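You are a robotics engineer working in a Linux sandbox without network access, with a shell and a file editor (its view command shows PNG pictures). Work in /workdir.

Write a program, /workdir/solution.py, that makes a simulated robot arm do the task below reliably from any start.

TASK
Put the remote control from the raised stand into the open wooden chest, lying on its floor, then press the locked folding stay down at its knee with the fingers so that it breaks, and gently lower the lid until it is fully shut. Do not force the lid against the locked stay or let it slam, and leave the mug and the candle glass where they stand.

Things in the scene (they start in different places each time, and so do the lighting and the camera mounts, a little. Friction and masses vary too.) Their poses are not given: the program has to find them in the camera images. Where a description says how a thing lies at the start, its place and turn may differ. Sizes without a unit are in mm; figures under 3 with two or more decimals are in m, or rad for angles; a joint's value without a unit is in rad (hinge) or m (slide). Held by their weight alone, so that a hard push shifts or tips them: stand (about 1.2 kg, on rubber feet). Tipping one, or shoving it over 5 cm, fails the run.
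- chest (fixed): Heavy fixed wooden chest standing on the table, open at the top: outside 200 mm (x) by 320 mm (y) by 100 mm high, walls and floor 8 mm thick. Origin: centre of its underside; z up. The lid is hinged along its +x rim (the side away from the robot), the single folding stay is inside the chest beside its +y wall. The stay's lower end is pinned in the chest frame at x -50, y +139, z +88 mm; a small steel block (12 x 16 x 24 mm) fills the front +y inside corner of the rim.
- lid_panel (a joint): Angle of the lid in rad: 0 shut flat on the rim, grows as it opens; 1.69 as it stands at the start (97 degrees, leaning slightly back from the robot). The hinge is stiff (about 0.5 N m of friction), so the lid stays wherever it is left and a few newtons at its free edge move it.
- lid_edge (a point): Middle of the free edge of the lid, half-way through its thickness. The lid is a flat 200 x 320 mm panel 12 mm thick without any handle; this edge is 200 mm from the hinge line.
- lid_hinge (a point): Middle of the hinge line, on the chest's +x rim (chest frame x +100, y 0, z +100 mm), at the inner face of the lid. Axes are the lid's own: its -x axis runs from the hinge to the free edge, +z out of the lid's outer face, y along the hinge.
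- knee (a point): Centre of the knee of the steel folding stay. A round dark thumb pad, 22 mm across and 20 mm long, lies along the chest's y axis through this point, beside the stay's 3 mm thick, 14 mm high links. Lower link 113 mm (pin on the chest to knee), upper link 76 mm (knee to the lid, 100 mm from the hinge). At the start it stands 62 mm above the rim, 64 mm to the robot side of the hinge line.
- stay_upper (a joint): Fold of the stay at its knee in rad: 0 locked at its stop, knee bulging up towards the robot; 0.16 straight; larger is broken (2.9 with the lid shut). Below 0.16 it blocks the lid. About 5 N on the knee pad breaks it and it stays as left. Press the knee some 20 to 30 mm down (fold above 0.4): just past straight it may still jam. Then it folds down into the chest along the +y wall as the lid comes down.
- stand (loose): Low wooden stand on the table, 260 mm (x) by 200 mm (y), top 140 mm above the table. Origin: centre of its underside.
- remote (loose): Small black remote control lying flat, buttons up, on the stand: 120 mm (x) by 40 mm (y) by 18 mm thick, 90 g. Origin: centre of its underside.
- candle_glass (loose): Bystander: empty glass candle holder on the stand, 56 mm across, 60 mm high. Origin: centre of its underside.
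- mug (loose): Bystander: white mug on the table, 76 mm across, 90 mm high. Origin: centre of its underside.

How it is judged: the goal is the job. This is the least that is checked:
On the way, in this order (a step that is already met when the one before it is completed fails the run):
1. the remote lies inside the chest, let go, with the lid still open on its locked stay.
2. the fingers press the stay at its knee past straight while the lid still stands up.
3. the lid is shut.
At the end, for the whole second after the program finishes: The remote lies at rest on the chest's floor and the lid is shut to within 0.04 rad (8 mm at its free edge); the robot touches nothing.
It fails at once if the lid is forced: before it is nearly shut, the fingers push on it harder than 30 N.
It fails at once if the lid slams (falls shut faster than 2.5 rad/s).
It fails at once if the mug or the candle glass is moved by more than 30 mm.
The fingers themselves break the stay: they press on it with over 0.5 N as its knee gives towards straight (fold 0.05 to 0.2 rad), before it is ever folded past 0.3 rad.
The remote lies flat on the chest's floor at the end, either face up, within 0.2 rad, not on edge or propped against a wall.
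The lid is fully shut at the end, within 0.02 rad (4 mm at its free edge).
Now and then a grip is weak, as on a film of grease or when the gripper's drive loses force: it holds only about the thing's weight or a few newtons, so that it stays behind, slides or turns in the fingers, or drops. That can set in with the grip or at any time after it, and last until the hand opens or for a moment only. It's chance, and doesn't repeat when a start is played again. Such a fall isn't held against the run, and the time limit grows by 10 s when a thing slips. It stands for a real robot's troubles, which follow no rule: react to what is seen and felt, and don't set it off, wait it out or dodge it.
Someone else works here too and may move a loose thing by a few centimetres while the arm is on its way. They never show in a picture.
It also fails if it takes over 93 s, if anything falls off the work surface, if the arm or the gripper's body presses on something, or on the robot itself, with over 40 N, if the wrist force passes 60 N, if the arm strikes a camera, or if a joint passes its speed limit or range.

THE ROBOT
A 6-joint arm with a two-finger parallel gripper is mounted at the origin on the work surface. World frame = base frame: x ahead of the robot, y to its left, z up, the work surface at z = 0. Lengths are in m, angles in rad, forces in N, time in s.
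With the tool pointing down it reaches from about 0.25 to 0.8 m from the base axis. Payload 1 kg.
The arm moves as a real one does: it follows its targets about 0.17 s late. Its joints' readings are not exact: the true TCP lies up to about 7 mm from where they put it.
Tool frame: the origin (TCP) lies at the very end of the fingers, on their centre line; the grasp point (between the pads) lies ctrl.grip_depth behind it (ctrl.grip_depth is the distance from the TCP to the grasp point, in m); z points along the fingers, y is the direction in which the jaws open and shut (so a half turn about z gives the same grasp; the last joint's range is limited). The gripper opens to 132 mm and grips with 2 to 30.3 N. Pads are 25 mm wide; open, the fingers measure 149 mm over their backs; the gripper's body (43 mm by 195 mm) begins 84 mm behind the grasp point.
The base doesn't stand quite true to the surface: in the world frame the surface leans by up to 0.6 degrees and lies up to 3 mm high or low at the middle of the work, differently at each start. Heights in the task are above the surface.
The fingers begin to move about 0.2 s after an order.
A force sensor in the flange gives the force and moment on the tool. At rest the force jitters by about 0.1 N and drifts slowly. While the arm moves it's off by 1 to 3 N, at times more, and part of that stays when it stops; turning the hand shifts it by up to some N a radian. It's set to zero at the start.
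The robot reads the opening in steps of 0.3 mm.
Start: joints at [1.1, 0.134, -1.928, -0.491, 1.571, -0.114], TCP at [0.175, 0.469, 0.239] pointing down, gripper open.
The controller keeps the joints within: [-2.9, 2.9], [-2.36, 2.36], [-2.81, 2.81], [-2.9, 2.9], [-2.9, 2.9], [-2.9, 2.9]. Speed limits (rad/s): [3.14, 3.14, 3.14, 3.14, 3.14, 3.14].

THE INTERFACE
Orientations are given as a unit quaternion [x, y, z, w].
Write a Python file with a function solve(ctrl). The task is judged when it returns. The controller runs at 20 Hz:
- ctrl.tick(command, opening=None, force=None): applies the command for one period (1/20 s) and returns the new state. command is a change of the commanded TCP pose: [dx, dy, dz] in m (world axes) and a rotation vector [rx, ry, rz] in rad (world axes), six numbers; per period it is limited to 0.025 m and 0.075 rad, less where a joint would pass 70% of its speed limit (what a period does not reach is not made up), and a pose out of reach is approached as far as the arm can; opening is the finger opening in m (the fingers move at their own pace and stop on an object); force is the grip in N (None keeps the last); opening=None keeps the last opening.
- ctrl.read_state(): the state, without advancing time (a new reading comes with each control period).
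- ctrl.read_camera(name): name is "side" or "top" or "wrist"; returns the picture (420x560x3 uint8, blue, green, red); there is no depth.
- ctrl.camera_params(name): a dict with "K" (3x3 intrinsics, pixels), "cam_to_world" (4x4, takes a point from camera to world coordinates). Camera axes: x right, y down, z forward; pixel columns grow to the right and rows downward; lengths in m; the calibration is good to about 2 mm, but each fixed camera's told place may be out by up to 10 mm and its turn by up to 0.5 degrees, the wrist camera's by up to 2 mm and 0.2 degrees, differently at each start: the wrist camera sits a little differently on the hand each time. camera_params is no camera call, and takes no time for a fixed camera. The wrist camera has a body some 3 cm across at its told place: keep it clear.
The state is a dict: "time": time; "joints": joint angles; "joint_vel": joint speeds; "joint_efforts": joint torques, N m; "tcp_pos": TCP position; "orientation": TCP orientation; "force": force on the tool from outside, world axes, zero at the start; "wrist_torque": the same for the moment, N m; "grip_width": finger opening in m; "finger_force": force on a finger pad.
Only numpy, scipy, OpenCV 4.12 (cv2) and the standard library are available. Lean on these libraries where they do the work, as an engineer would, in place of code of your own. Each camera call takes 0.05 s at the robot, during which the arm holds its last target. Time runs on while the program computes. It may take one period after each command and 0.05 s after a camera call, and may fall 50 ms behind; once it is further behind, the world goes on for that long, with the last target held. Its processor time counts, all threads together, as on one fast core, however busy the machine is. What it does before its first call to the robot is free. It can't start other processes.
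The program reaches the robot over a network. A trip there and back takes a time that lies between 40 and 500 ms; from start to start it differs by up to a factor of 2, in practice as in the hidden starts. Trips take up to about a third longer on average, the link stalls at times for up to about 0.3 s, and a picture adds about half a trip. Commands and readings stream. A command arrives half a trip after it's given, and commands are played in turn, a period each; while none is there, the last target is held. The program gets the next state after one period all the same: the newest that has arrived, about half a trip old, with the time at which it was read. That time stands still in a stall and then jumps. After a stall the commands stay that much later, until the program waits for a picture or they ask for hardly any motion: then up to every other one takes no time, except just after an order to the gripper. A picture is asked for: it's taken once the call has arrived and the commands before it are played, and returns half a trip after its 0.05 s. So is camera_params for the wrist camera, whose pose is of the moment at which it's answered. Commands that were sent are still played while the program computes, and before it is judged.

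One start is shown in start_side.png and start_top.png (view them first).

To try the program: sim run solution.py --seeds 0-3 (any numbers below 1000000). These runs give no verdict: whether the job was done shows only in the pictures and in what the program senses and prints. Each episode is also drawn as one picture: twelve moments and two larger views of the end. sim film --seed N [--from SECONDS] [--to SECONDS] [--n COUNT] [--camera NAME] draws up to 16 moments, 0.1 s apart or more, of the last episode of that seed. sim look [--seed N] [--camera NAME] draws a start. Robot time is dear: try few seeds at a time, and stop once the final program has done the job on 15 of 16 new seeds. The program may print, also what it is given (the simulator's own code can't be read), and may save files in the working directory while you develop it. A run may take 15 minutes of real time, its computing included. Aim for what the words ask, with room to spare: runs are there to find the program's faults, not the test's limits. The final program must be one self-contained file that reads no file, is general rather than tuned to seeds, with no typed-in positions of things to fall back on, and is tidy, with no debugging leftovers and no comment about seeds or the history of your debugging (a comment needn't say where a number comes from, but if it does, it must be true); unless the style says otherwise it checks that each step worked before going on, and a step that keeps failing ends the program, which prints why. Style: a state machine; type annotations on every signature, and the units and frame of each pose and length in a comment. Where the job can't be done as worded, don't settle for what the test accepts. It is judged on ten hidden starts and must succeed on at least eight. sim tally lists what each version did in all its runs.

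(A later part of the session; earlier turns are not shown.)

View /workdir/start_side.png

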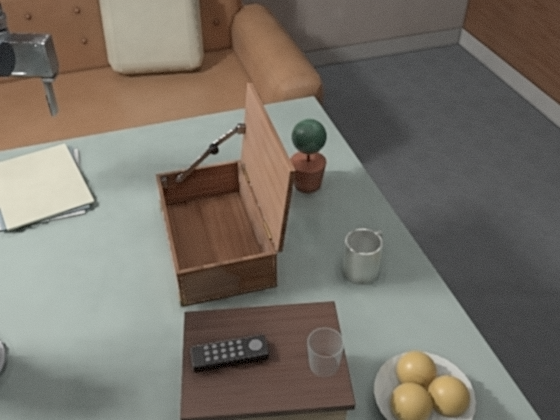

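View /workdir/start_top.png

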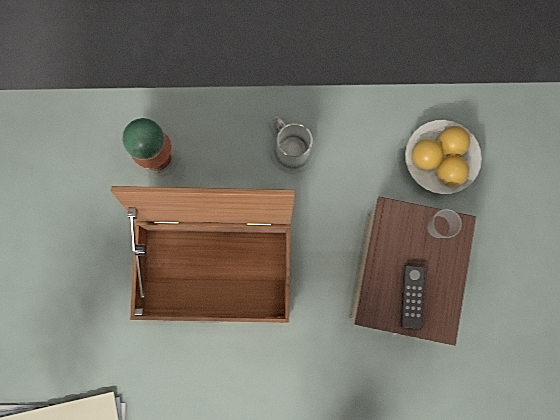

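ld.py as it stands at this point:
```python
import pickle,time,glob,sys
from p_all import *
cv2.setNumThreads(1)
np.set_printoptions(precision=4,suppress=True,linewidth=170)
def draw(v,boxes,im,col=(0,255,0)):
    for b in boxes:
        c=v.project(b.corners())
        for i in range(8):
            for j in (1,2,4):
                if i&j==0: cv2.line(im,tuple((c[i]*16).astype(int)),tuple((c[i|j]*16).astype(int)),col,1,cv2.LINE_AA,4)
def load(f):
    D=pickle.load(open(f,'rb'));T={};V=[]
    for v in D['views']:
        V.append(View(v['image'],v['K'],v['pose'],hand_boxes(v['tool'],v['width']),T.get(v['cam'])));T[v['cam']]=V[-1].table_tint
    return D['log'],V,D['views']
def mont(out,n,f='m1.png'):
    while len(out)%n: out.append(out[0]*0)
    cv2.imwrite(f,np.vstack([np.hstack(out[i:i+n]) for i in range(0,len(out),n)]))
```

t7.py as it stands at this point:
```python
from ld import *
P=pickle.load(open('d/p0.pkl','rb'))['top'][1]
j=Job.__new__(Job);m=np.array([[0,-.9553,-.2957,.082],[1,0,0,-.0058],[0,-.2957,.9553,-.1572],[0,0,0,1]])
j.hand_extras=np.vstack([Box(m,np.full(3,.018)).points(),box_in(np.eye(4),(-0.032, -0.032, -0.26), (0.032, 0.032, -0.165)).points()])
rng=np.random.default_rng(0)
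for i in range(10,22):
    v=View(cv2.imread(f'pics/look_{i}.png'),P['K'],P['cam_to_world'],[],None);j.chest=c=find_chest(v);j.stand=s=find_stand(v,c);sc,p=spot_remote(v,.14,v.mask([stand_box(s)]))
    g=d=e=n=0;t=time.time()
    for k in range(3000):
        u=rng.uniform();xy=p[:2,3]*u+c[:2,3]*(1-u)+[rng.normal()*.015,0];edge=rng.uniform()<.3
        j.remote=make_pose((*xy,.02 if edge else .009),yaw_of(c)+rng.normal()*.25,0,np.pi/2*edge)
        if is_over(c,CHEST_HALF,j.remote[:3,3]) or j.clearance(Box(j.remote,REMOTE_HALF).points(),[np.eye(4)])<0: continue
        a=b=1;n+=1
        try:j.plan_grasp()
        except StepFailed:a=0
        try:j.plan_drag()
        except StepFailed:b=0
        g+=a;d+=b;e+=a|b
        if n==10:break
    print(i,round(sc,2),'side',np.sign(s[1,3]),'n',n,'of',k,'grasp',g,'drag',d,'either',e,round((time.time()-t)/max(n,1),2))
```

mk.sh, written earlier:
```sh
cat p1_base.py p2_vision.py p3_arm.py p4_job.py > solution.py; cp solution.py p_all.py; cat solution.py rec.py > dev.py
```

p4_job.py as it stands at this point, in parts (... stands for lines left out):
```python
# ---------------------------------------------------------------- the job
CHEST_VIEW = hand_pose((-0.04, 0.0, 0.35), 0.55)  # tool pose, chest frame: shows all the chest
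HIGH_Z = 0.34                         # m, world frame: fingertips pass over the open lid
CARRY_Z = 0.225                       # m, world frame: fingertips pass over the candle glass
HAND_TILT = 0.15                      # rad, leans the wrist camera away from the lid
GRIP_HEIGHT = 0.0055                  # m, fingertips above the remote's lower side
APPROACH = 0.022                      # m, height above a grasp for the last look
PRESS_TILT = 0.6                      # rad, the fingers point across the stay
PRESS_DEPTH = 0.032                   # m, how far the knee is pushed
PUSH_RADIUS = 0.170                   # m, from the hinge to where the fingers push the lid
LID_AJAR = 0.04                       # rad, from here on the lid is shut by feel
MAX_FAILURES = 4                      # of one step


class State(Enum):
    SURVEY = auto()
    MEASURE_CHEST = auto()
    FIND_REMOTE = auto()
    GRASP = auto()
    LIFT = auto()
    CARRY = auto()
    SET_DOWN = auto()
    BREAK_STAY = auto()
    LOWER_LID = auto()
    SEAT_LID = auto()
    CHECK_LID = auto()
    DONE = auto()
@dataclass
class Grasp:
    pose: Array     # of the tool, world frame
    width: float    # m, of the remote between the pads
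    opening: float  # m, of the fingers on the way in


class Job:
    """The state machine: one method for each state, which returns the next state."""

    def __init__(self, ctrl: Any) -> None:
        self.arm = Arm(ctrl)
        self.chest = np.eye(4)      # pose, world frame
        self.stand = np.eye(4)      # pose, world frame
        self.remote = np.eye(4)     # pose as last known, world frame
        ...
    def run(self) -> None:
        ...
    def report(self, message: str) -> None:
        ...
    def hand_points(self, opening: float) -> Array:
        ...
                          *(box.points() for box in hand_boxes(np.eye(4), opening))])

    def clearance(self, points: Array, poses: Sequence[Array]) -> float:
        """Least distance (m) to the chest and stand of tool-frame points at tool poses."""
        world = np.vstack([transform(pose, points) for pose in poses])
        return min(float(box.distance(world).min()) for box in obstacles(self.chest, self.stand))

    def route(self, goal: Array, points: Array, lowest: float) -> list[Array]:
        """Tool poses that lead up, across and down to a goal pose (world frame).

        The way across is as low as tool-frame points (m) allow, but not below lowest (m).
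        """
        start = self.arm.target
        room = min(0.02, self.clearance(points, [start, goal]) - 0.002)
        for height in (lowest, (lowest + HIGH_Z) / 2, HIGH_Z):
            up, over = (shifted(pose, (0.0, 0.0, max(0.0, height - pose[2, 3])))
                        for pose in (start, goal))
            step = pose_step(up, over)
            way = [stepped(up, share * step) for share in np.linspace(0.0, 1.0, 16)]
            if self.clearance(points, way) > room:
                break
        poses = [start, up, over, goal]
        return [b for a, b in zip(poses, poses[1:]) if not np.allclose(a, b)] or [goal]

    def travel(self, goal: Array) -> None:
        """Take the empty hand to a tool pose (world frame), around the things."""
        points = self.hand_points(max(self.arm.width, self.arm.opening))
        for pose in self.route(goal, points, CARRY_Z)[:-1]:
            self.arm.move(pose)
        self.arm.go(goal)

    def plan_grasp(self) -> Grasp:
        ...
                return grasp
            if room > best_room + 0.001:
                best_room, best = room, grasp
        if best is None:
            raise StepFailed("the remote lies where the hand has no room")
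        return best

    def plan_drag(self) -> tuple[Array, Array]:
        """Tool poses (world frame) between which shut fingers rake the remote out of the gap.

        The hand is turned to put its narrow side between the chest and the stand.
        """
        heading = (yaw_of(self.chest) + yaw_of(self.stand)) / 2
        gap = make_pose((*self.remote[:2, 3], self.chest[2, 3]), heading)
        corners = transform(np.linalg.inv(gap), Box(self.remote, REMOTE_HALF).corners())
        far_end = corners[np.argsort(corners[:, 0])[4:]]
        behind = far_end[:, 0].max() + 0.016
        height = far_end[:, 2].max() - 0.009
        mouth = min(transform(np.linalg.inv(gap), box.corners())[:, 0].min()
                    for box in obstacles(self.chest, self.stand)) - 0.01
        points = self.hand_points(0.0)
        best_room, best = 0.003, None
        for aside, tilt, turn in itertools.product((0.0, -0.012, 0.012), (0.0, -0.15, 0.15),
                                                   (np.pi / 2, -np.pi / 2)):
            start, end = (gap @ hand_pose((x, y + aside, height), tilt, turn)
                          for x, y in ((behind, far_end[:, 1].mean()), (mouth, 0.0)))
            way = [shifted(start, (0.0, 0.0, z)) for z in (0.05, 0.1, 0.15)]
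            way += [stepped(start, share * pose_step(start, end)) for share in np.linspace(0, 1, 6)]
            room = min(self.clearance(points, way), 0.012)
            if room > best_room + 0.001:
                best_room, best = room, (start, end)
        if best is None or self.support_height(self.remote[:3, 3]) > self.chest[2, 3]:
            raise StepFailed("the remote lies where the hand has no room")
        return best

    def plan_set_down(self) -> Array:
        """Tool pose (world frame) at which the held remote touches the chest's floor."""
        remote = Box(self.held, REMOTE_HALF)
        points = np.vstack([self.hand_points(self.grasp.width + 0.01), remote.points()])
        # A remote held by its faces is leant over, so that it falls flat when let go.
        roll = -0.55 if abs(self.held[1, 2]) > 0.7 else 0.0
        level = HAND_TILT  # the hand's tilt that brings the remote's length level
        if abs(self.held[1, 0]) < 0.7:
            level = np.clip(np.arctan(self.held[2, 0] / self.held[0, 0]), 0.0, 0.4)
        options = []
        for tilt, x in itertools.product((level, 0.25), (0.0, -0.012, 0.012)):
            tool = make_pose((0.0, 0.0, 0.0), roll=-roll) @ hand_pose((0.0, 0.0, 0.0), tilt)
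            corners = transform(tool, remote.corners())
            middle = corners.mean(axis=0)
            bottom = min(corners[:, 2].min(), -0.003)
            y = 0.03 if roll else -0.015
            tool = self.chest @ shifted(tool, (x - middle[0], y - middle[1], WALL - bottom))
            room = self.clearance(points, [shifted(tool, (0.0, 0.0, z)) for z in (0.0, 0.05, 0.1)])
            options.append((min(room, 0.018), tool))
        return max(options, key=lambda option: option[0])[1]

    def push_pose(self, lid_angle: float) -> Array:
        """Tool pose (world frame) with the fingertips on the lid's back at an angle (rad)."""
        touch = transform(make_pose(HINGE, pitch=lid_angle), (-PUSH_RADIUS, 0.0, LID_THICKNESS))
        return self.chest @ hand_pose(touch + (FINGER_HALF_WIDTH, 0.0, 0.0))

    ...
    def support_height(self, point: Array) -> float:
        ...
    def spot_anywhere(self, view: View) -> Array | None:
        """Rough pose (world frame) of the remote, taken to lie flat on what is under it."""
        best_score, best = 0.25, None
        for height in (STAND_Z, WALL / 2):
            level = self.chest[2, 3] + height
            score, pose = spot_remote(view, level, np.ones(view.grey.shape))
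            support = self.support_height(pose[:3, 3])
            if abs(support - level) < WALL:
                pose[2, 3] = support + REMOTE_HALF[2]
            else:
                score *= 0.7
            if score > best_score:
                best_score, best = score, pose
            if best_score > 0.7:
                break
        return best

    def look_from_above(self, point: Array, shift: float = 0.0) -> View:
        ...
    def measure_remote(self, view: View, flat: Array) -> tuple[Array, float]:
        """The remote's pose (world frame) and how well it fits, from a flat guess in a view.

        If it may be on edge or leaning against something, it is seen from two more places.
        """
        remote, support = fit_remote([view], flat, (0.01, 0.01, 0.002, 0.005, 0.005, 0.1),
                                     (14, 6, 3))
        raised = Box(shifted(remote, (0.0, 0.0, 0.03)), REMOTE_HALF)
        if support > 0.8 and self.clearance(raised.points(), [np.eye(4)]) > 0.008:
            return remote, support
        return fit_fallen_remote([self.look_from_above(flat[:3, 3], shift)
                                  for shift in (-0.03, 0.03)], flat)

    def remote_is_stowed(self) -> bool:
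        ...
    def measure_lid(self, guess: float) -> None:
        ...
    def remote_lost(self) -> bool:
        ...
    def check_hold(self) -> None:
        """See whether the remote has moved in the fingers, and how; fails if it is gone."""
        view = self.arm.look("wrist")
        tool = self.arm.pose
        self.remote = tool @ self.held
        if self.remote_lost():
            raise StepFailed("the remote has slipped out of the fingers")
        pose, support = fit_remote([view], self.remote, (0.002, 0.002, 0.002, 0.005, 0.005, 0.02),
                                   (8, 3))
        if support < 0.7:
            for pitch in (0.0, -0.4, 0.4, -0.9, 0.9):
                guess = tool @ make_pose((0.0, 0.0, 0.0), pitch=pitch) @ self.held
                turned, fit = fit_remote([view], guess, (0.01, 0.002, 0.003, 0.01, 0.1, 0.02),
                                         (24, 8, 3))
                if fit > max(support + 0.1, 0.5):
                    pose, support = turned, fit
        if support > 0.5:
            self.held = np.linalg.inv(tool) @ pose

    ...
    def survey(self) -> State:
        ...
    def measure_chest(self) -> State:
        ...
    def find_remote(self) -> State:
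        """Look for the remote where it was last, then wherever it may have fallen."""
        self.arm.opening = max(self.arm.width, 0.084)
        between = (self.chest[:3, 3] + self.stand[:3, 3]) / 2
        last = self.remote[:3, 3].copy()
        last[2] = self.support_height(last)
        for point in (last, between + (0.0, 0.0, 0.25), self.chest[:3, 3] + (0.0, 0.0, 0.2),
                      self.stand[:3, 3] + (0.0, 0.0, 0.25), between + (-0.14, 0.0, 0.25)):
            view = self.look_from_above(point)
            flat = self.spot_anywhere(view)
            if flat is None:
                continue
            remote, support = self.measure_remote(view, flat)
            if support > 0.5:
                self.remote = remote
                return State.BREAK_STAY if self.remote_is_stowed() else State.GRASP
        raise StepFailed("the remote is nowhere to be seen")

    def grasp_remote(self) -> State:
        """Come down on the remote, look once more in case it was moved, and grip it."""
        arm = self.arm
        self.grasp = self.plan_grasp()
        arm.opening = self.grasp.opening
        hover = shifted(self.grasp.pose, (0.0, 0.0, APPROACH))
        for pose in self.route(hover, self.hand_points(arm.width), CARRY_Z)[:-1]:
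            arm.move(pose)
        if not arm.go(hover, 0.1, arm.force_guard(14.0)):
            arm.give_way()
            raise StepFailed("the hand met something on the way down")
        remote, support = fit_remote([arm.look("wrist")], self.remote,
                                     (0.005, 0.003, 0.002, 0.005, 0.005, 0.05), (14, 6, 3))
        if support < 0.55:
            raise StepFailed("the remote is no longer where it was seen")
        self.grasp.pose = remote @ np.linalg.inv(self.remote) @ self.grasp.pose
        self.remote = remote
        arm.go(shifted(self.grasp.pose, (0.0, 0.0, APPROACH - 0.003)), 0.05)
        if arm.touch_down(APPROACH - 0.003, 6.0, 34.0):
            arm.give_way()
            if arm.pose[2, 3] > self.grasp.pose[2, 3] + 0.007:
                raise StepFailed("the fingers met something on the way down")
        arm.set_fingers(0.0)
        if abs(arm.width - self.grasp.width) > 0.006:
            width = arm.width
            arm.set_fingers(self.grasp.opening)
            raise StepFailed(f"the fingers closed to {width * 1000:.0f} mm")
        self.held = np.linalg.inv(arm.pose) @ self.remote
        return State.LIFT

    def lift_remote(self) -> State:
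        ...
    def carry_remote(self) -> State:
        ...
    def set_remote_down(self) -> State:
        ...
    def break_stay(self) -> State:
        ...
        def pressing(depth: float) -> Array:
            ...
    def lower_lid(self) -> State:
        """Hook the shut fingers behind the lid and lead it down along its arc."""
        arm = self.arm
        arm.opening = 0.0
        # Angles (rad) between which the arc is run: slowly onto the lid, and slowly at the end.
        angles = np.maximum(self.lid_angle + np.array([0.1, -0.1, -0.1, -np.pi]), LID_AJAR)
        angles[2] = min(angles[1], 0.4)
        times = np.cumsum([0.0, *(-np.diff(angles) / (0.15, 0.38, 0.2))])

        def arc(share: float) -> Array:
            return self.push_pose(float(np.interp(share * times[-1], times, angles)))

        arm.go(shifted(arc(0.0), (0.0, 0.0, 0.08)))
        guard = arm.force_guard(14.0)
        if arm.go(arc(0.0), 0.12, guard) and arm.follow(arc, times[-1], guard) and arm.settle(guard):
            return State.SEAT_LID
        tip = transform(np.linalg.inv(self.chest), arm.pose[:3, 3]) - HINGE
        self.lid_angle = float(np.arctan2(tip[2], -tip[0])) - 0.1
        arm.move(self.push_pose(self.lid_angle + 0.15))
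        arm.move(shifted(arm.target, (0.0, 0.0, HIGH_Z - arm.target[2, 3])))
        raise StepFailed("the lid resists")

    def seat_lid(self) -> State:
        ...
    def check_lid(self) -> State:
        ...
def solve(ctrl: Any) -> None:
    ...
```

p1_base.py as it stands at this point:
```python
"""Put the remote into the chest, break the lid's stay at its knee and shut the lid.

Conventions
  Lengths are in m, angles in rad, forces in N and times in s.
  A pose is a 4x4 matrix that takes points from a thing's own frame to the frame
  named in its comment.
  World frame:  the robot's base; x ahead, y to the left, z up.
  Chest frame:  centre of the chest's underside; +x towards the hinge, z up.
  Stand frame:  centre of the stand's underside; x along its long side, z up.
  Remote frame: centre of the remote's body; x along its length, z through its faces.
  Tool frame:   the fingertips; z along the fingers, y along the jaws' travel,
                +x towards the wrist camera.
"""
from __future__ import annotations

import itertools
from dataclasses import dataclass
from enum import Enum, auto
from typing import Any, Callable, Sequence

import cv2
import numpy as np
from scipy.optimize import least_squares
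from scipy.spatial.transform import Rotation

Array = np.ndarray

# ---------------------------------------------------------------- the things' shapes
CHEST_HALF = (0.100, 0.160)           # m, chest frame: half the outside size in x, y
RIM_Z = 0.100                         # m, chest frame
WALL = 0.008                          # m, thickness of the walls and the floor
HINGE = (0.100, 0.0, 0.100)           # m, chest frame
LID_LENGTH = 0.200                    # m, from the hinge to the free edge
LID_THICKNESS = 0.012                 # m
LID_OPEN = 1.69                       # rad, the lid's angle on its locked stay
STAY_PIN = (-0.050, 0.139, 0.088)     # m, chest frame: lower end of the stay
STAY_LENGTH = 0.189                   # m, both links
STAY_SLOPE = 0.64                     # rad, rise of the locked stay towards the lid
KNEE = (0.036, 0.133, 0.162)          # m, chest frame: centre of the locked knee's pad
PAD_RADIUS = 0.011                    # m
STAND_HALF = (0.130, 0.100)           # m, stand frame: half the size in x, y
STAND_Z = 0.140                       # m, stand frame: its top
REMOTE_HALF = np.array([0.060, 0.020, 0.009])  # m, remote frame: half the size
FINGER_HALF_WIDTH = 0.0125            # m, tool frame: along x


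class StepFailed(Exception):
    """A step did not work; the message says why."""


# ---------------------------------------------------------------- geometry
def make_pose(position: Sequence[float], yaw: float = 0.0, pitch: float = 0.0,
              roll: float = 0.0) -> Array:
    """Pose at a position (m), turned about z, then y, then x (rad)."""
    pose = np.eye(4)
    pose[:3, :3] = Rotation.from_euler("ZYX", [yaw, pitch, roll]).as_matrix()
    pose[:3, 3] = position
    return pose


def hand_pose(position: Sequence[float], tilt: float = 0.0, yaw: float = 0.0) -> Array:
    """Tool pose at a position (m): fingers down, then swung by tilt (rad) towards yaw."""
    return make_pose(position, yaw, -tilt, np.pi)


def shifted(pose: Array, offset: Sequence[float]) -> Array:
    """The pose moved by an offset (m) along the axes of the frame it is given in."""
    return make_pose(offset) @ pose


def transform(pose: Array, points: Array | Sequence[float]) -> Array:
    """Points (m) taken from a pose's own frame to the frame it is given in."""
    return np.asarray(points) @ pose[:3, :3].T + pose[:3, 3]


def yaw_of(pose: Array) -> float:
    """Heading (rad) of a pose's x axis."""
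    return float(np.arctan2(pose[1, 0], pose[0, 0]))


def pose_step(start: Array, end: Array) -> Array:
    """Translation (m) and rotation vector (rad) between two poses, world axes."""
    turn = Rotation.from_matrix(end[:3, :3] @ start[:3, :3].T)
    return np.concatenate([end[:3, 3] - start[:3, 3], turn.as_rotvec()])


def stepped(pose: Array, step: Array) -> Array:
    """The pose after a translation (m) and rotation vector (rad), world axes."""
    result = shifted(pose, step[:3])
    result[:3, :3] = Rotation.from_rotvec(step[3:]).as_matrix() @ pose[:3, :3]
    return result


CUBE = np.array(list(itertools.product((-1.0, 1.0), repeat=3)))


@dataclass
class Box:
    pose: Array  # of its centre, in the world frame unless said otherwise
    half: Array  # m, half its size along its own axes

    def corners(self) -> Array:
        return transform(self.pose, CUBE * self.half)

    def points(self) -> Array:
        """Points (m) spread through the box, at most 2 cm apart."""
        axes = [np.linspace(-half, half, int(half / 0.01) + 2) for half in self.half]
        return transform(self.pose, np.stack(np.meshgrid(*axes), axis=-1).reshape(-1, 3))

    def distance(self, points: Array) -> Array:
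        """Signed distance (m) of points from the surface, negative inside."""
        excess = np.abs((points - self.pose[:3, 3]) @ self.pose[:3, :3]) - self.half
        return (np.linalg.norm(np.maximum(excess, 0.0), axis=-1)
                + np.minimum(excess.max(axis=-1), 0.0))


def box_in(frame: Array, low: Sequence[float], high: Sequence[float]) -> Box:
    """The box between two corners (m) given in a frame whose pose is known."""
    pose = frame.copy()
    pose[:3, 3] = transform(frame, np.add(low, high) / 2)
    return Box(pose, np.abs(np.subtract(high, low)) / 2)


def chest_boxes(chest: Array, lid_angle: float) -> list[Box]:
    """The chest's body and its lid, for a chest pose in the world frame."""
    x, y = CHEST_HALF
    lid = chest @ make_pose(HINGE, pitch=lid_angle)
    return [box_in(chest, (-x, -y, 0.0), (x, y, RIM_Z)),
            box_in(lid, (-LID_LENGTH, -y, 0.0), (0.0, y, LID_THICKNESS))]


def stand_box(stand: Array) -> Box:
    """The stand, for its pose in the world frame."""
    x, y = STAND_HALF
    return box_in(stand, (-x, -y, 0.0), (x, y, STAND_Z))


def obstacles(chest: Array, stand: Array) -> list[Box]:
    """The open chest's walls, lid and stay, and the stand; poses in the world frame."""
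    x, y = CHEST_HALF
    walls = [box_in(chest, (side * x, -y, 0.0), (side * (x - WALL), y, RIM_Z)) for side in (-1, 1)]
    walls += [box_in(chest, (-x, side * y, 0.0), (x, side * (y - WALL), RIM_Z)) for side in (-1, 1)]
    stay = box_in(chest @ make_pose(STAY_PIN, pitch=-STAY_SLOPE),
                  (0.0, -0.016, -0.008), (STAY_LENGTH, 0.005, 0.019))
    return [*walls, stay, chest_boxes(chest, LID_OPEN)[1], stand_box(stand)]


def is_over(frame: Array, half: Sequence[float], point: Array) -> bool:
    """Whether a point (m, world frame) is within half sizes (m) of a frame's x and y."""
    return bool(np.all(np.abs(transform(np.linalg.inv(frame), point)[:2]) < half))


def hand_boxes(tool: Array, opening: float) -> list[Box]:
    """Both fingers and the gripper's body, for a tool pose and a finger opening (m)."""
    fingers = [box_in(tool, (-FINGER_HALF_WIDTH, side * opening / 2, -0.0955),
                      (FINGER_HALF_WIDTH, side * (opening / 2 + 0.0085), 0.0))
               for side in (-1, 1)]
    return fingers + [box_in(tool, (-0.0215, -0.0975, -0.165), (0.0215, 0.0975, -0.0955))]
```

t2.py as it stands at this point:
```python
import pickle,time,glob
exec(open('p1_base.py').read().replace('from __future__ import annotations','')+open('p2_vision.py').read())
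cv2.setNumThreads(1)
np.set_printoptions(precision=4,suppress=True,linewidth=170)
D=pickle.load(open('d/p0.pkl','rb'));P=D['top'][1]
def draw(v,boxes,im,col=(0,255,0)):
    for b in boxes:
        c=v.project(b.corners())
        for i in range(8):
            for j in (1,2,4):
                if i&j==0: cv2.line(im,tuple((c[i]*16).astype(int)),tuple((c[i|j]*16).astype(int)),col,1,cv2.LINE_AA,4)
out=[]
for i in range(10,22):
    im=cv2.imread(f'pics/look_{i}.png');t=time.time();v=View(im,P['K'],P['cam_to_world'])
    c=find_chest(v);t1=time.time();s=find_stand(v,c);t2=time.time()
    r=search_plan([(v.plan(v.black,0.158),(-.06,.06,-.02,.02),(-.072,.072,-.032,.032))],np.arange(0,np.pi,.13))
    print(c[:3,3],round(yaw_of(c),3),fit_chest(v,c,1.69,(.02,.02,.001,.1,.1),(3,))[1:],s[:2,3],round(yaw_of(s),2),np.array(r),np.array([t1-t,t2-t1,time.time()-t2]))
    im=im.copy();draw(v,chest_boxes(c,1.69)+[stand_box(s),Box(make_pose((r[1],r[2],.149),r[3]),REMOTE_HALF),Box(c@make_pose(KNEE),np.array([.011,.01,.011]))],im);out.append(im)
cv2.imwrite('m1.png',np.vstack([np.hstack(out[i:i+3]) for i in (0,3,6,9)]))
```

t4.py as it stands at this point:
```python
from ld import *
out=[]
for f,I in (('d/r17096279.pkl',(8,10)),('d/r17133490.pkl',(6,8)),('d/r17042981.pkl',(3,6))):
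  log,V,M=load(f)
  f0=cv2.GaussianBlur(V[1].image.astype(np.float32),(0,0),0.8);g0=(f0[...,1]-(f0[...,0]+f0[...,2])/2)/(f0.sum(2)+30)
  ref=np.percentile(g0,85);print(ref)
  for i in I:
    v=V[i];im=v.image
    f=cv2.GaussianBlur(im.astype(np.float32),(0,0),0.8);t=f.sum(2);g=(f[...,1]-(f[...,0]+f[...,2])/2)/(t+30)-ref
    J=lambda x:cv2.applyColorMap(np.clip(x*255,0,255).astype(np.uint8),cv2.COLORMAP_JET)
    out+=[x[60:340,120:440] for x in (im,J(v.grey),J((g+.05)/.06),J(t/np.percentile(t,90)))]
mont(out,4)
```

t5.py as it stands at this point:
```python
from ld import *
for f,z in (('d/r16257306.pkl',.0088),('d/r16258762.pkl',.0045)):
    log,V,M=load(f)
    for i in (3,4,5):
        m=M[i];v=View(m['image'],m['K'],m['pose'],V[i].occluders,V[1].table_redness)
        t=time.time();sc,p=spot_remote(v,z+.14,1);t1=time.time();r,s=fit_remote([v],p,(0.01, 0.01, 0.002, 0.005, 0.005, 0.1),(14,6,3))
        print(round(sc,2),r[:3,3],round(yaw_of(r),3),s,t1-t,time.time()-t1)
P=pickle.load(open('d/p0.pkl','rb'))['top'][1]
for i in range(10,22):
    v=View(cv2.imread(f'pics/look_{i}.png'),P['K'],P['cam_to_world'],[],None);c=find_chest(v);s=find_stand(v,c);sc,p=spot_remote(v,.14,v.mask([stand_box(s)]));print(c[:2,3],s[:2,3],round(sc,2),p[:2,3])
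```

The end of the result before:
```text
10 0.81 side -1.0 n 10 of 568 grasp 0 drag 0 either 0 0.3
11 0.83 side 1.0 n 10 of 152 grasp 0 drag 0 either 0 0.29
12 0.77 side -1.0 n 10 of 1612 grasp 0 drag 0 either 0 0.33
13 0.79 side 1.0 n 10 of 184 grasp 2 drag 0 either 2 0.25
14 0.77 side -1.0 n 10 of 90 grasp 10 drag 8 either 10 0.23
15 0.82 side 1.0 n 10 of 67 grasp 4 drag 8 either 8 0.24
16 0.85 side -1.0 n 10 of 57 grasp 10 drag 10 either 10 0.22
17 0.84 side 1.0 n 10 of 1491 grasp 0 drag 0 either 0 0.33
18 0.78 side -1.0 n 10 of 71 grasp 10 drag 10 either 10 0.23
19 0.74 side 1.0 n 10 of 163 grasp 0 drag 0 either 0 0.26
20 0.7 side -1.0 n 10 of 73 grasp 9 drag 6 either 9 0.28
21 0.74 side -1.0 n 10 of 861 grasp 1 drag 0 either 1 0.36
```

```bash
cd /workdir; python3 - <<'E'
def rep(s,a,b):
    assert s.count(a)==1,(s.count(a),a); return s.replace(a,b)
def between(s,a,b,new):
    i=s.index(a); j=s.index(b,i) if b else len(s); return s[:i]+new+s[j:]
s=open('p4_job.py').read()
s=between(s,"    def plan_drag","    def plan_set_down","")
s=between(s,"        start = self.arm.target\n        room","    def travel",'''        def pulled_back(pose: Array) -> Array:
            """The pose, kept to the robot's side of the chest's middle."""
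            excess = transform(np.linalg.inv(self.chest), pose[:3, 3])[0] + 0.01
            return shifted(pose, -max(excess, 0.0) * self.chest[:3, 0])

        start = self.arm.target
        room = min(0.02, self.clearance(points, [start, goal]) - 0.002)
        for height, detour in ((CARRY_Z, False), (CARRY_Z, True), (CARRY_Z + 0.04, True),
                               (HIGH_Z, False)):
            up, over = (shifted(pose, (0.0, 0.0, max(0.0, height - pose[2, 3])))
                        for pose in (start, goal))
            across = [up, pulled_back(up), pulled_back(over), over] if detour else [up, over]
            way = [pose for a, b in itertools.pairwise(across) for pose in poses_between(a, b)]
            if self.clearance(points, way) > room:
                break
        poses = [start, *across, goal]
        return [b for a, b in itertools.pairwise(poses) if not np.allclose(a, b)] or [goal]

''')
s=rep(s,"points: Array, lowest: float)","points: Array)").replace(", CARRY_Z)[:-1]",")[:-1]")
s=rep(s,"The way across is as low as tool-frame points (m) allow, but not below lowest (m).","The way across is as low as leaves room for the given points (m, tool frame).")
s=s.replace("PRESS_TILT = 0.6 ","PRESS_TILT = 0.5 ")
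s=rep(s,"HAND_TILT = 0.15 ","REACH = (0.28, 0.70)                  # m, from the base axis: where the remote can be picked up\nHAND_TILT = 0.15 ")
s=rep(s,'''        return self.chest @ hand_pose(touch + (FINGER_HALF_WIDTH, 0.0, 0.0))
''','''        # Pointing the fingers outwards behind the raised lid keeps the elbow bent.
        tilt = np.interp(lid_angle, (0.7, 1.6), (0.0, 0.25))
        return self.chest @ hand_pose(touch, tilt) @ make_pose((FINGER_HALF_WIDTH, 0.0, 0.0))
''')
s=rep(s,"np.array([0.1, -0.1, -0.1, -np.pi])","np.array([0.14, -0.06, -0.06, -np.pi])").replace("shifted(arc(0.0), (0.0, 0.0, 0.08))","shifted(arc(0.0), (0.0, 0.0, 0.07))")
s=rep(s,"            if score > best_score:\n","            if score > best_score and within_reach(pose):\n")
s=rep(s,"class Job:\n",'''def within_reach(remote: Array) -> bool:
    """Whether the arm can work over a pose of the remote (world frame)."""
    return bool(REACH[0] < np.hypot(*remote[:2, 3]) < REACH[1] and -0.01 < remote[2, 3] < CARRY_Z)


class Job:
''')
s=rep(s,"            if support > 0.5:\n                self.remote = remote","            if support > 0.55 and within_reach(remote):\n                self.remote = remote")
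s=rep(s,"(0.01, 0.01, 0.002, 0.005, 0.005, 0.1),","(0.01, 0.01, 0.0004, 0.005, 0.005, 0.1),")
s=rep(s,"(0.005, 0.003, 0.002, 0.005, 0.005, 0.05)","(0.005, 0.003, 0.0003, 0.005, 0.005, 0.05)")
s=rep(s,"(0.002, 0.002, 0.002, 0.005, 0.005, 0.02),\n                                   (8, 3))\n        if support < 0.7:","(0.002, 0.002, 0.001, 0.005, 0.005, 0.02),\n                                   (10, 3))\n        if support < 0.7 and self.grasp.width < 2 * REMOTE_HALF[0]:")
open('p4_job.py','w').write(s)
s=open('p1_base.py').read()
s=rep(s,"CUBE = ",'''def poses_between(start: Array, end: Array) -> list[Array]:
    """Poses about 2 cm apart on the straight way from one pose to another."""
    step = pose_step(start, end)
    count = int(np.linalg.norm(step[:3]) / 0.02 + np.linalg.norm(step[3:]) / 0.2) + 2
    return [stepped(start, share * step) for share in np.linspace(0.0, 1.0, count)]


CUBE = ''')
open('p1_base.py','w').write(s)
E
sh mk.sh; cat > t8.py <<'E'
from ld import *
for f in sorted(glob.glob('d/r*.pkl')):
    log=pickle.load(open(f,'rb'))['log'];q=np.array([s['joints'] for _,_,s in log]);print(f,q[:,2].min().round(2),q[:,2].max().round(2),q[:,3].max().round(2))
for f,z,I in (('d/r17096279.pkl',.0052,(9,10)),('d/r17042981.pkl',.0103,(6,7)),('d/r17133490.pkl',.0052,(5,6))):
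    log,V,M=load(f)
    for i in I:
        sc,p=spot_remote(V[i],z,1);r,s=fit_remote([V[i]],p,(0.01, 0.01, 0.0004, 0.005, 0.005, 0.1),(14,6,3));print(round(sc,2),r[:3,3],round(yaw_of(r),3),s)
    t=time.time();r,s=fit_fallen_remote([V[i] for i in I],p);print('  fallen',r[:3,3],Rotation.from_matrix(r[:3,:3]).as_euler('ZYX'),s,time.time()-t,triangulate_blob([V[i] for i in I],p[:3,3]))
for f,z in (('d/r16257306.pkl',.0088),('d/r16258762.pkl',.0045),('d/r17096279.pkl',.0052),('d/r17042981.pkl',.0103),('d/r17108300.pkl',.0036)):
    log,V,M=load(f)
    for i in ((3,4,5) if 'r162' in f else (2,3)):
        sc,p=spot_remote(V[i],z+.14,1);r,s=fit_remote([V[i]],p,(0.01, 0.01, 0.002, 0.005, 0.005, 0.1),(14,6,3));print(round(sc,2),r[:3,3]-[0,0,z+.149],round(yaw_of(r),3),s)
E
python3 t8.py; python3 t7.py 2>&1 | head -0
```

```text
d/r16257306.pkl -2.07 -0.89 0.05
d/r16258762.pkl -2.56 -1.23 -0.08
d/r16752643.pkl -2.13 -0.98 0.02
d/r16752848.pkl -2.11 -0.79 0.1
d/r16754814.pkl -2.38 -0.69 0.13
d/r16759458.pkl -2.44 -0.99 0.02
d/r17042981.pkl -2.2 -1.93 -0.49
d/r17096279.pkl -2.43 2.47 2.02
d/r17108300.pkl -2.44 -1.15 -0.03
d/r17133490.pkl -2.24 -1.03 0.01
0.43 [ 0.5084 -0.0355  0.0142] -0.017 0.4927536231884058
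0.38 [ 0.5091 -0.0249  0.0142] -0.295 0.2916666666666667
  fallen [ 0.5133 -0.0262  0.032 ] [-0.0179  0.0428  1.5702] 0.7936507936507936 1.0356707572937012 [ 0.5179 -0.0292  0.0366]
0.88 [ 0.5033 -0.0092  0.0192] 0.341 0.9861111111111112
0.89 [ 0.5034 -0.0082  0.0192] 0.343 0.9863013698630136
  fallen [ 0.5027 -0.0089  0.0137] [ 0.3393 -0.0335  0.0386] 0.9929078014184397 0.05965542793273926 [ 0.5046 -0.0084  0.02  ]
0.76 [0.5172 0.0124 0.0141] -0.096 0.9487179487179487
0.82 [0.5172 0.0123 0.0141] -0.095 0.8571428571428571
  fallen [0.5161 0.0128 0.016 ] [-0.0832 -0.0252  0.2954] 0.9105263157894737 1.0517828464508057 [0.5174 0.013  0.0164]
0.84 [ 0.5345 -0.1678 -0.0002] 0.396 1.0
0.83 [ 0.5343 -0.1676 -0.0017] 0.394 1.0
0.81 [ 0.5346 -0.167  -0.0002] 0.398 0.9823008849557522
0.83 [ 0.5167  0.2044 -0.001 ] -0.097 1.0
0.84 [ 0.5165  0.2043 -0.0018] -0.099 1.0
0.87 [ 0.5165  0.2042 -0.0009] -0.101 0.9827586206896551
0.84 [0.5507 0.1269 0.0029] -0.518 0.9906542056074766
0.72 [0.5496 0.1269 0.0027] -0.522 0.9391304347826087
0.87 [ 0.5034 -0.1872 -0.0015] -0.428 0.981651376146789
0.86 [ 0.5027 -0.1864 -0.0008] -0.433 0.9827586206896551
0.85 [0.528  0.1316 0.0021] -0.234 1.0
0.82 [0.5275 0.1316 0.0029] -0.232 1.0
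```

```bash
cd /workdir; (cat dev.py drop.py; echo "PAUSE=0
DROP=lambda j: _rnd.Random(int(j.chest[0,3]*1e3)).uniform(.14,.23)") > dev2.py; sim run dev2.py --seeds 9-12 | cut -c1-130
```

```text
seed 9: ran (97.93 s, 1.16 s of it while the program computed)
  peaks (forces smoothed over 0.04 s; joint_speed as a share of its limit): {'wrist_N': 21.96, 'joint_speed': 0.52}
  printed:
      0.0 s  SURVEY
            chest [ 0.5035 -0.2118  0.    ] 0.138 1.69 0.86
            spot 0.77 [0.558 0.132 0.149]
      0.3 s  MEASURE_CHEST
            chest [ 0.4966 -0.2215  0.005 ] 0.156 1.698 0.8
      4.1 s  FIND_REMOTE
            spot 0.84 [0.55  0.128 0.154]
            fit [0.5504 0.127  0.1543] [-0.516  0.004  0.001] 1.0
      6.4 s  GRASP
            fit [0.5492 0.1271 0.1545] [-0.518  0.013  0.001] 0.95
            touch False -0.0186 2.2
     12.6 s  LIFT
     13.8 s  LIFT failed: the remote has slipped out of the fingers
     13.8 s  FIND_REMOTE
            spot 0.84 [0.55  0.124 0.154]
            fit [0.549  0.1245 0.1542] [-0.518  0.003 -0.003] 0.92
     16.1 s  GRASP
            fit [0.5475 0.1253 0.1544] [-0.518  0.013 -0.002] 0.93
            touch False -0.0183 2.2
     22.2 s  LIFT
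            fit [0.5472 0.1237 0.1733] [-0.516  0.015 -0.002] 0.9
     23.4 s  CARRY
            drop y 0.20569975425744513
            DROP at [ 0.455 -0.021  0.225]
     26.3 s  CARRY failed: the remote has slipped out of the fingers
     26.3 s  FIND_REMOTE
            spot 0.03 [ 0.446 -0.108  0.154]
            spot 0.08 [ 0.37  -0.036  0.018]
            spot 0.21 [ 0.538 -0.072  0.154]
            spot 0.29 [ 0.53  -0.08   0.018]
            fit [ 0.5355 -0.0908  0.0221] [ 0.179  0.    -0.   ] 0.42
            fit [ 0.5222 -0.0915  0.0246] [ 0.28   0.028 -0.013] 0.07
            fit [ 0.5604 -0.0688  0.2905] [ 0.344 -0.02   1.588] 0.12
            fit [ 0.5567 -0.0712  0.2888] [ 0.13  -0.049 -0.025] 0.13
            fit [ 0.5572 -0.0702  0.2927] [ 0.371 -0.058 -0.903] 0.03
            fit [ 0.5604 -0.0698  0.2883] [ 0.18  -0.098  0.701] 0.09
            fit [ 0.5576 -0.0653  0.2912] [ 0.298 -0.642 -0.102] 0.07
            fit [ 0.5578 -0.0698  0.2931] [ 0.268 -0.813 -0.857] 0.12
            fit [ 0.5452 -0.0702  0.2885] [ 0.244 -0.853  0.813] 0.14
            fit [ 0.5802 -0.0692  0.2718] [ 0.021  0.409 -0.308] 0.15
            fit [ 0.5541 -0.0691  0.3018] [ 0.392  0.719 -0.766] 0.06
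            fit [ 0.5571 -0.0716  0.287 ] [0.075 0.558 0.563] 0.13
            spot 0.29 [0.446 0.004 0.154]
            spot 0.55 [0.402 0.056 0.018]
            fit [0.401 0.056 0.014] [-1.438  0.    -0.   ] 0.27
            fit [0.4002 0.0566 0.0126] [-1.563  0.065 -0.247] 0.39
            fit [ 0.3984  0.0894 -0.0065] [-1.564  0.156  2.084] 0.95
     40.8 s  GRASP
            fit [ 0.3982  0.0899 -0.0058] [-1.576  0.13   2.084] 0.63
            touch True -0.0005 0.3
     47.1 s  GRASP failed: the fingers met something on the way down
     47.1 s  FIND_REMOTE
            spot 0.15 [0.406 0.112 0.154]
            spot 0.38 [0.402 0.084 0.018]
            fit [0.4015 0.0884 0.0139] [-1.551  0.    -0.001] 0.97
     49.9 s  GRASP
            fit [0.3987 0.0888 0.0139] [-1.552  0.001 -0.001] 0.89
            touch False -0.018 2.2
     57.3 s  LIFT
            fit [0.3986 0.0871 0.0323] [-1.544  0.001 -0.002] 0.85
     58.7 s  CARRY
            fit [ 0.4974 -0.2352  0.1468] [-1.409 -0.004 -0.001] 0.92
     62.5 s  SET_DOWN
            touch True -0.0049 3.2
     69.0 s  FIND_REMOTE
            spot 0.26 [ 0.506 -0.212  0.154]
            spot 0.85 [ 0.502 -0.24   0.018]
            fit [ 0.5025 -0.238   0.022 ] [-1.409 -0.001 -0.002] 1.0
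     71.8 s  BREAK_STAY
            chest [ 0.4964 -0.2215  0.0049] 0.156 1.635 0.77
     82.4 s  the lid stands at 1.635 rad
     82.4 s  LOWER_LID
     92.1 s  SEAT_LID
            touch True -0.0062 2.1
     94.7 s  the lid stops +1.0 mm from the rim as it was seen
     94.7 s  CHECK_LID
            chest [ 0.4967 -0.2215  0.0051] 0.155 -0.003 1.0
     96.5 s  the lid stands at -0.003 rad
     96.5 s  done: the remote is in the chest and the lid is shut
    /workdir/d/r17624350.pkl
seed 10: ran (43.34 s, 0.78 s of it while the program computed)
  peaks (forces smoothed over 0.04 s; joint_speed as a share of its limit): {'wrist_N': 2.78, 'joint_speed': 0.25}
  printed:
      0.0 s  SURVEY
            chest [0.5252 0.1469 0.    ] -0.183 1.69 0.98
            spot 0.71 [ 0.49  -0.204  0.149]
      0.3 s  MEASURE_CHEST
            chest [0.5266 0.1472 0.0063] -0.169 1.693 0.93
      3.8 s  FIND_REMOTE
            spot 0.83 [ 0.494 -0.204  0.155]
            fit [ 0.4937 -0.2025  0.1555] [0.026 0.003 0.   ] 1.0
      6.3 s  GRASP
            fit [ 0.494  -0.2022  0.1557] [0.026 0.008 0.   ] 1.0
            touch False -0.0183 3.2
     13.1 s  LIFT
            fit [ 0.494  -0.2014  0.175 ] [0.021 0.007 0.001] 1.0
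     14.4 s  CARRY
            drop y 0.2298390353756486
            DROP at [ 0.506 -0.071  0.225]
     16.5 s  CARRY failed: the remote has slipped out of the fingers
     16.5 s  FIND_REMOTE
            spot 0.25 [ 0.546 -0.012  0.155]
            spot 0.81 [ 0.502 -0.08   0.019]
            fit [ 0.5013 -0.0854  0.0152] [-0.497  0.001  0.002] 0.73
            fit [ 0.498  -0.0834  0.0063] [-0.469  0.036 -0.159] 0.99
     23.6 s  GRASP
     23.6 s  GRASP failed: the remote lies where the hand has no room
     23.6 s  FIND_REMOTE
            spot 0.36 [ 0.534 -0.092  0.155]
            spot 0.85 [ 0.498 -0.084  0.019]
            fit [ 0.4996 -0.0827  0.0152] [-0.467 -0.    -0.001] 1.0
            fit [ 0.4984 -0.0832  0.0074] [-0.469  0.031 -0.141] 0.99
     29.9 s  GRASP
     29.9 s  GRASP failed: the remote lies where the hand has no room
     29.9 s  FIND_REMOTE
            spot 0.36 [ 0.534 -0.092  0.155]
            spot 0.85 [ 0.498 -0.084  0.019]
            fit [ 0.4995 -0.0826  0.0152] [-0.465  0.    -0.001] 0.99
            fit [ 0.498 -0.083  0.006] [-0.471  0.028 -0.118] 0.97
     36.0 s  GRASP
     36.0 s  GRASP failed: the remote lies where the hand has no room
     36.0 s  FIND_REMOTE
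            spot 0.36 [ 0.526 -0.088  0.155]
            spot 0.85 [ 0.498 -0.084  0.019]
            fit [ 0.4994 -0.0826  0.0152] [-0.468 -0.    -0.001] 1.0
            fit [ 0.4981 -0.0832  0.0065] [-0.47   0.027 -0.131] 0.99
     41.9 s  GRASP
     41.9 s  GRASP failed: the remote lies where the hand has no room
     41.9 s  giving up, as GRASP keeps failing
    /workdir/d/r17519929.pkl
seed 11: ran (44.81 s, 0.33 s of it while the program computed)
  peaks (forces smoothed over 0.04 s; joint_speed as a share of its limit): {'wrist_N': 20.06, 'joint_speed': 0.38}
  printed:
      0.0 s  SURVEY
            chest [ 0.4898  0.1632 -0.    ] -0.231 1.69 0.98
            spot 0.77 [ 0.526 -0.168  0.149]
      0.3 s  MEASURE_CHEST
            chest [0.5024 0.1632 0.0014] -0.227 1.683 0.81
      3.7 s  FIND_REMOTE
            spot 0.88 [ 0.538 -0.168  0.15 ]
            fit [ 0.5377 -0.1677  0.1505] [-0.001  0.    -0.   ] 1.0
      6.1 s  GRASP
            fit [ 0.5378 -0.1678  0.1506] [-0.001  0.004 -0.   ] 1.0
            touch False -0.0181 2.5
     12.3 s  LIFT
            fit [ 0.5379 -0.1688  0.1699] [-0.002  0.005  0.   ] 0.97
     13.5 s  CARRY
            drop y 0.18549541229540106
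            DROP at [ 0.454 -0.001  0.225]
     16.4 s  CARRY failed: the remote has slipped out of the fingers
     16.4 s  FIND_REMOTE
            spot 0.28 [0.494 0.1   0.15 ]
            spot 0.86 [0.466 0.08  0.014]
            fit [0.4688 0.0788 0.0184] [-0.309  0.001 -0.001] 1.0
     18.3 s  BREAK_STAY
            chest [0.5026 0.1631 0.0015] -0.228 1.608 0.79
     28.6 s  the lid stands at 1.608 rad
     28.6 s  LOWER_LID
     38.5 s  SEAT_LID
            touch True -0.0086 2.6
     41.6 s  the lid stops -0.9 mm from the rim as it was seen
     41.6 s  CHECK_LID
            chest [0.5026 0.163  0.0015] -0.227 -0.01 1.0
     43.5 s  the lid stands at -0.010 rad
     43.5 s  done: the remote is in the chest and the lid is shut
    /workdir/d/r17526401.pkl
seed 12: stopped at 93.01 s: out of time (93.01 s, 3.07 s of it while the program computed)
  peaks (forces smoothed over 0.04 s; joint_speed as a share of its limit): {'wrist_N': 2.72, 'joint_speed': 0.3}
  printed:
      0.0 s  SURVEY
            chest [ 0.5388 -0.1769 -0.    ] -0.16 1.69 1.0
            spot 0.86 [0.466 0.12  0.149]
      0.3 s  MEASURE_CHEST
            chest [ 0.5425 -0.1864  0.0089] -0.146 1.685 0.92
      4.1 s  FIND_REMOTE
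            spot 0.84 [0.47  0.112 0.158]
            fit [0.4678 0.1137 0.1575] [-0.513 -0.004 -0.   ] 0.98
      6.2 s  GRASP
            fit [0.4674 0.1136 0.1572] [-0.51  -0.012 -0.   ] 0.9
            touch False -0.0182 2.6
     13.0 s  LIFT
            fit [0.4663 0.1139 0.1767] [-0.518 -0.011 -0.001] 0.92
     14.2 s  CARRY
            drop y 0.18325047358951468
            DROP at [ 0.494 -0.001  0.225]
     16.1 s  CARRY failed: the remote has slipped out of the fingers
     16.1 s  FIND_REMOTE
            spot 0.07 [ 0.566 -0.056  0.158]
            spot 0.19 [0.59  0.036 0.022]
            spot 0.24 [0.438 0.208 0.158]
            spot 0.38 [0.386 0.044 0.022]
            fit [0.3848 0.0526 0.0219] [-0.245 -0.     0.   ] 0.44
            fit [0.3878 0.0265 0.0226] [-0.228  0.01   0.083] 0.24
            fit [0.4313 0.0337 0.2982] [-0.348 -0.015  1.622] 0.05
            fit [0.4313 0.0343 0.3018] [-0.3   -0.004 -0.015] 0.03
            fit [0.4307 0.0361 0.3017] [-0.252 -0.025 -0.822] 0.07
            fit [0.4295 0.0349 0.3041] [-0.258  0.022  0.964] 0.08
            fit [0.43   0.0336 0.3034] [-0.413 -0.809  0.21 ] 0.05
            fit [0.4356 0.0361 0.299 ] [-0.265 -0.778 -0.723] 0.08
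            fit [0.4322 0.0353 0.3039] [-0.263 -0.72   0.874] 0.1
            fit [0.4299 0.0321 0.3018] [-0.327  0.713 -0.01 ] 0.02
            fit [0.431  0.0362 0.302 ] [-0.248  0.679 -0.778] 0.1
            fit [0.4308 0.0358 0.302 ] [-0.235  0.723  0.872] 0.1
            spot 0.25 [0.458 0.04  0.158]
            spot 0.26 [0.378 0.132 0.022]
            spot 0.25 [0.594 0.096 0.158]
            spot 0.37 [0.63  0.1   0.022]
            fit [0.6266 0.0873 0.0179] [1.413 0.    0.   ] 0.23
            fit [0.63   0.1    0.0179] [1.414 0.    0.   ] 0.0
            fit [0.5513 0.1172 0.1668] [ 1.508 -0.006  1.705] 0.09
            fit [0.5534 0.1196 0.1684] [ 1.471 -0.117 -0.002] 0.06
            fit [0.5506 0.1151 0.1675] [ 1.483 -0.05  -0.832] 0.06
            fit [0.5557 0.1146 0.1679] [1.446 0.024 0.827] 0.03
            fit [0.5545 0.1203 0.174 ] [ 1.414 -0.618  0.059] 0.08
            fit [0.549  0.1288 0.172 ] [ 1.377 -0.677 -0.79 ] 0.12
            fit [0.5512 0.1184 0.1693] [ 1.465 -0.667  0.811] 0.09
            fit [0.5677 0.1157 0.1708] [ 1.26   0.865 -0.055] 0.06
            fit [0.5688 0.1115 0.164 ] [ 1.33   0.775 -0.795] 0.02
            fit [0.5658 0.1184 0.1677] [1.276 0.633 0.757] 0.04
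            spot 0.17 [0.394 0.032 0.158]
            spot 0.32 [0.39  0.044 0.022]
     36.6 s  FIND_REMOTE failed: the remote is nowhere to be seen
     36.6 s  FIND_REMOTE
            spot 0.07 [ 0.566 -0.056  0.158]
            spot 0.19 [0.59  0.04  0.022]
            spot 0.24 [0.438 0.208 0.158]
            spot 0.38 [0.386 0.044 0.022]
            fit [0.3854 0.0527 0.0219] [-0.253 -0.     0.   ] 0.41
            fit [0.387  0.0267 0.0218] [-0.232  0.004  0.092] 0.23
            fit [0.4308 0.0335 0.2972] [-0.345 -0.013  1.618] 0.05
            fit [0.4308 0.0358 0.3024] [-0.26   0.003  0.017] 0.08
            fit [0.4307 0.0359 0.3021] [-0.261 -0.021 -0.82 ] 0.06
            fit [0.4296 0.0349 0.3044] [-0.258  0.025  0.96 ] 0.08
            fit [0.4263 0.0345 0.3052] [-0.293 -0.903  0.151] 0.08
            fit [0.4284 0.0355 0.3017] [-0.305 -0.706 -0.88 ] 0.06
            fit [0.4329 0.0349 0.3045] [-0.272 -0.702  0.873] 0.12
            fit [0.4303 0.0322 0.3018] [-0.292  0.698  0.013] 0.01
            fit [0.4274 0.0351 0.3019] [-0.234  0.955 -0.949] 0.11
            fit [0.4331 0.0339 0.3041] [-0.238  0.726  0.985] 0.12
            spot 0.25 [0.458 0.04  0.158]
            spot 0.26 [0.378 0.132 0.022]
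            spot 0.25 [0.594 0.096 0.158]
            spot 0.37 [0.63  0.1   0.022]
            fit [0.6256 0.0875 0.0179] [ 1.375 -0.     0.   ] 0.23
            fit [0.63   0.1    0.0179] [1.414 0.    0.   ] 0.0
            fit [0.5486 0.1181 0.166 ] [ 1.451 -0.     1.754] 0.14
            fit [0.5539 0.1188 0.1687] [ 1.51  -0.1    0.033] 0.07
            fit [0.5493 0.1201 0.1661] [ 1.446 -0.012 -0.913] 0.1
            fit [0.5558 0.1163 0.1695] [1.463 0.054 0.852] 0.05
            fit [0.5531 0.1203 0.1735] [ 1.472 -0.613  0.054] 0.15
            fit [0.5474 0.1193 0.165 ] [ 1.209 -0.706 -0.71 ] 0.13
            fit [0.5506 0.1222 0.17  ] [ 1.301 -0.692  0.87 ] 0.15
            fit [0.5639 0.1185 0.1641] [ 1.337  0.735 -0.033] 0.04
            fit [0.5561 0.1366 0.154 ] [ 1.416  0.708 -0.7  ] 0.03
            fit [0.5652 0.121  0.1646] [1.304 0.614 0.812] 0.04
            spot 0.18 [0.394 0.032 0.158]
            spot 0.33 [0.394 0.044 0.022]
     57.5 s  FIND_REMOTE failed: the remote is nowhere to be seen
     57.5 s  FIND_REMOTE
            spot 0.07 [ 0.566 -0.056  0.158]
            spot 0.19 [0.59  0.04  0.022]
            spot 0.24 [0.438 0.208 0.158]
            spot 0.39 [0.386 0.044 0.022]
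            fit [0.3852 0.0524 0.0219] [-0.248 -0.     0.   ] 0.43
            fit [0.3879 0.0263 0.0211] [-0.231 -0.002  0.07 ] 0.24
            fit [0.4316 0.0341 0.2975] [-0.344 -0.005  1.586] 0.04
            fit [0.4287 0.0282 0.3027] [-0.324 -0.039 -0.007] 0.05
            fit [0.4265 0.032  0.3054] [-0.264 -0.173 -1.184] 0.1
            fit [0.4288 0.0349 0.3045] [-0.248 -0.01   0.997] 0.09
            fit [0.4262 0.034  0.3038] [-0.269 -0.792 -0.226] 0.16
            fit [0.4276 0.0337 0.3058] [-0.27  -0.756 -1.053] 0.1
            fit [0.4322 0.035  0.3045] [-0.273 -0.718  0.877] 0.1
            fit [0.4299 0.0322 0.3019] [-0.313  0.701  0.   ] 0.01
            fit [0.4248 0.0349 0.3114] [-0.236  0.645 -1.057] 0.15
            fit [0.4292 0.0348 0.3003] [-0.233  0.774  1.018] 0.11
            spot 0.25 [0.458 0.04  0.158]
            spot 0.27 [0.378 0.132 0.022]
            spot 0.25 [0.594 0.096 0.158]
            spot 0.37 [0.626 0.096 0.022]
            fit [0.6232 0.0848 0.0179] [ 1.311  0.    -0.   ] 0.21
            fit [0.626  0.096  0.0179] [1.257 0.    0.   ] 0.0
            fit [0.5448 0.1196 0.1558] [ 1.528 -0.011  1.765] 0.14
            fit [0.5479 0.089  0.1587] [ 1.145 -0.    -0.054] 0.12
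            fit [0.5457 0.1157 0.1551] [ 1.323 -0.049 -0.843] 0.05
            fit [0.5474 0.0895 0.161 ] [ 1.03  -0.187  0.939] 0.1
            fit [0.5469 0.1246 0.163 ] [ 1.286 -0.696  0.09 ] 0.19
            fit [0.5433 0.123  0.1564] [ 1.094 -0.772 -0.655] 0.17
            fit [0.5479 0.123  0.1653] [ 1.261 -0.678  0.753] 0.17
            fit [0.5617 0.1175 0.155 ] [ 1.138  0.83  -0.082] 0.04
            fit [0.5598 0.1195 0.1555] [ 1.219  0.787 -0.418] 0.03
            fit [0.558  0.1142 0.1534] [1.337 0.702 0.823] 0.02
            spot 0.18 [0.386 0.028 0.158]
            spot 0.33 [0.394 0.044 0.022]
     78.5 s  FIND_REMOTE failed: the remote is nowhere to be seen
     78.5 s  FIND_REMOTE
            spot 0.07 [ 0.566 -0.056  0.158]
            spot 0.19 [0.59  0.04  0.022]
            spot 0.24 [0.438 0.208 0.158]
            spot 0.38 [0.39  0.048 0.022]
            fit [0.3856 0.0527 0.0219] [-0.248 -0.     0.   ] 0.41
            fit [0.3901 0.0364 0.0218] [-0.142 -0.046  0.015] 0.14
            fit [0.4334 0.0366 0.2965] [-0.347 -0.018  1.568] 0.05
            fit [0.4328 0.0361 0.3036] [-0.321  0.007  0.   ] 0.01
            fit [0.4332 0.039  0.3033] [-0.264 -0.019 -0.819] 0.06
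            fit [0.4322 0.038  0.3054] [-0.26   0.013  0.946] 0.09
            fit [0.4318 0.0322 0.3044] [-0.211 -0.655 -0.076] 0.03
            fit [0.4333 0.036  0.3035] [-0.442 -0.656 -0.716] 0.05
            fit [0.4374 0.0383 0.304 ] [-0.264 -0.725  0.764] 0.1
            fit [0.4333 0.039  0.3035] [-0.256  0.703  0.018] 0.09
            fit [0.423  0.0419 0.308 ] [-0.266  0.757 -0.795] 0.09
            fit [0.435  0.0369 0.3057] [-0.255  0.738  0.977] 0.13
            spot 0.25 [0.458 0.04  0.158]
            spot 0.27 [0.378 0.132 0.022]
            spot 0.25 [0.594 0.096 0.158]
            spot 0.37 [0.63  0.1   0.022]
            fit [0.6262 0.0875 0.0179] [ 1.392  0.    -0.   ] 0.26
    /workdir/d/r17611435.pkl
seed 9 drawn, picture: /workdir/pics/film_15_9.png
seed 10 drawn, picture: /workdir/pics/film_15_10.png
seed 11 drawn, picture: /workdir/pics/film_15_11.png
seed 12 drawn, picture: /workdir/pics/film_15_12.png
4 run
```

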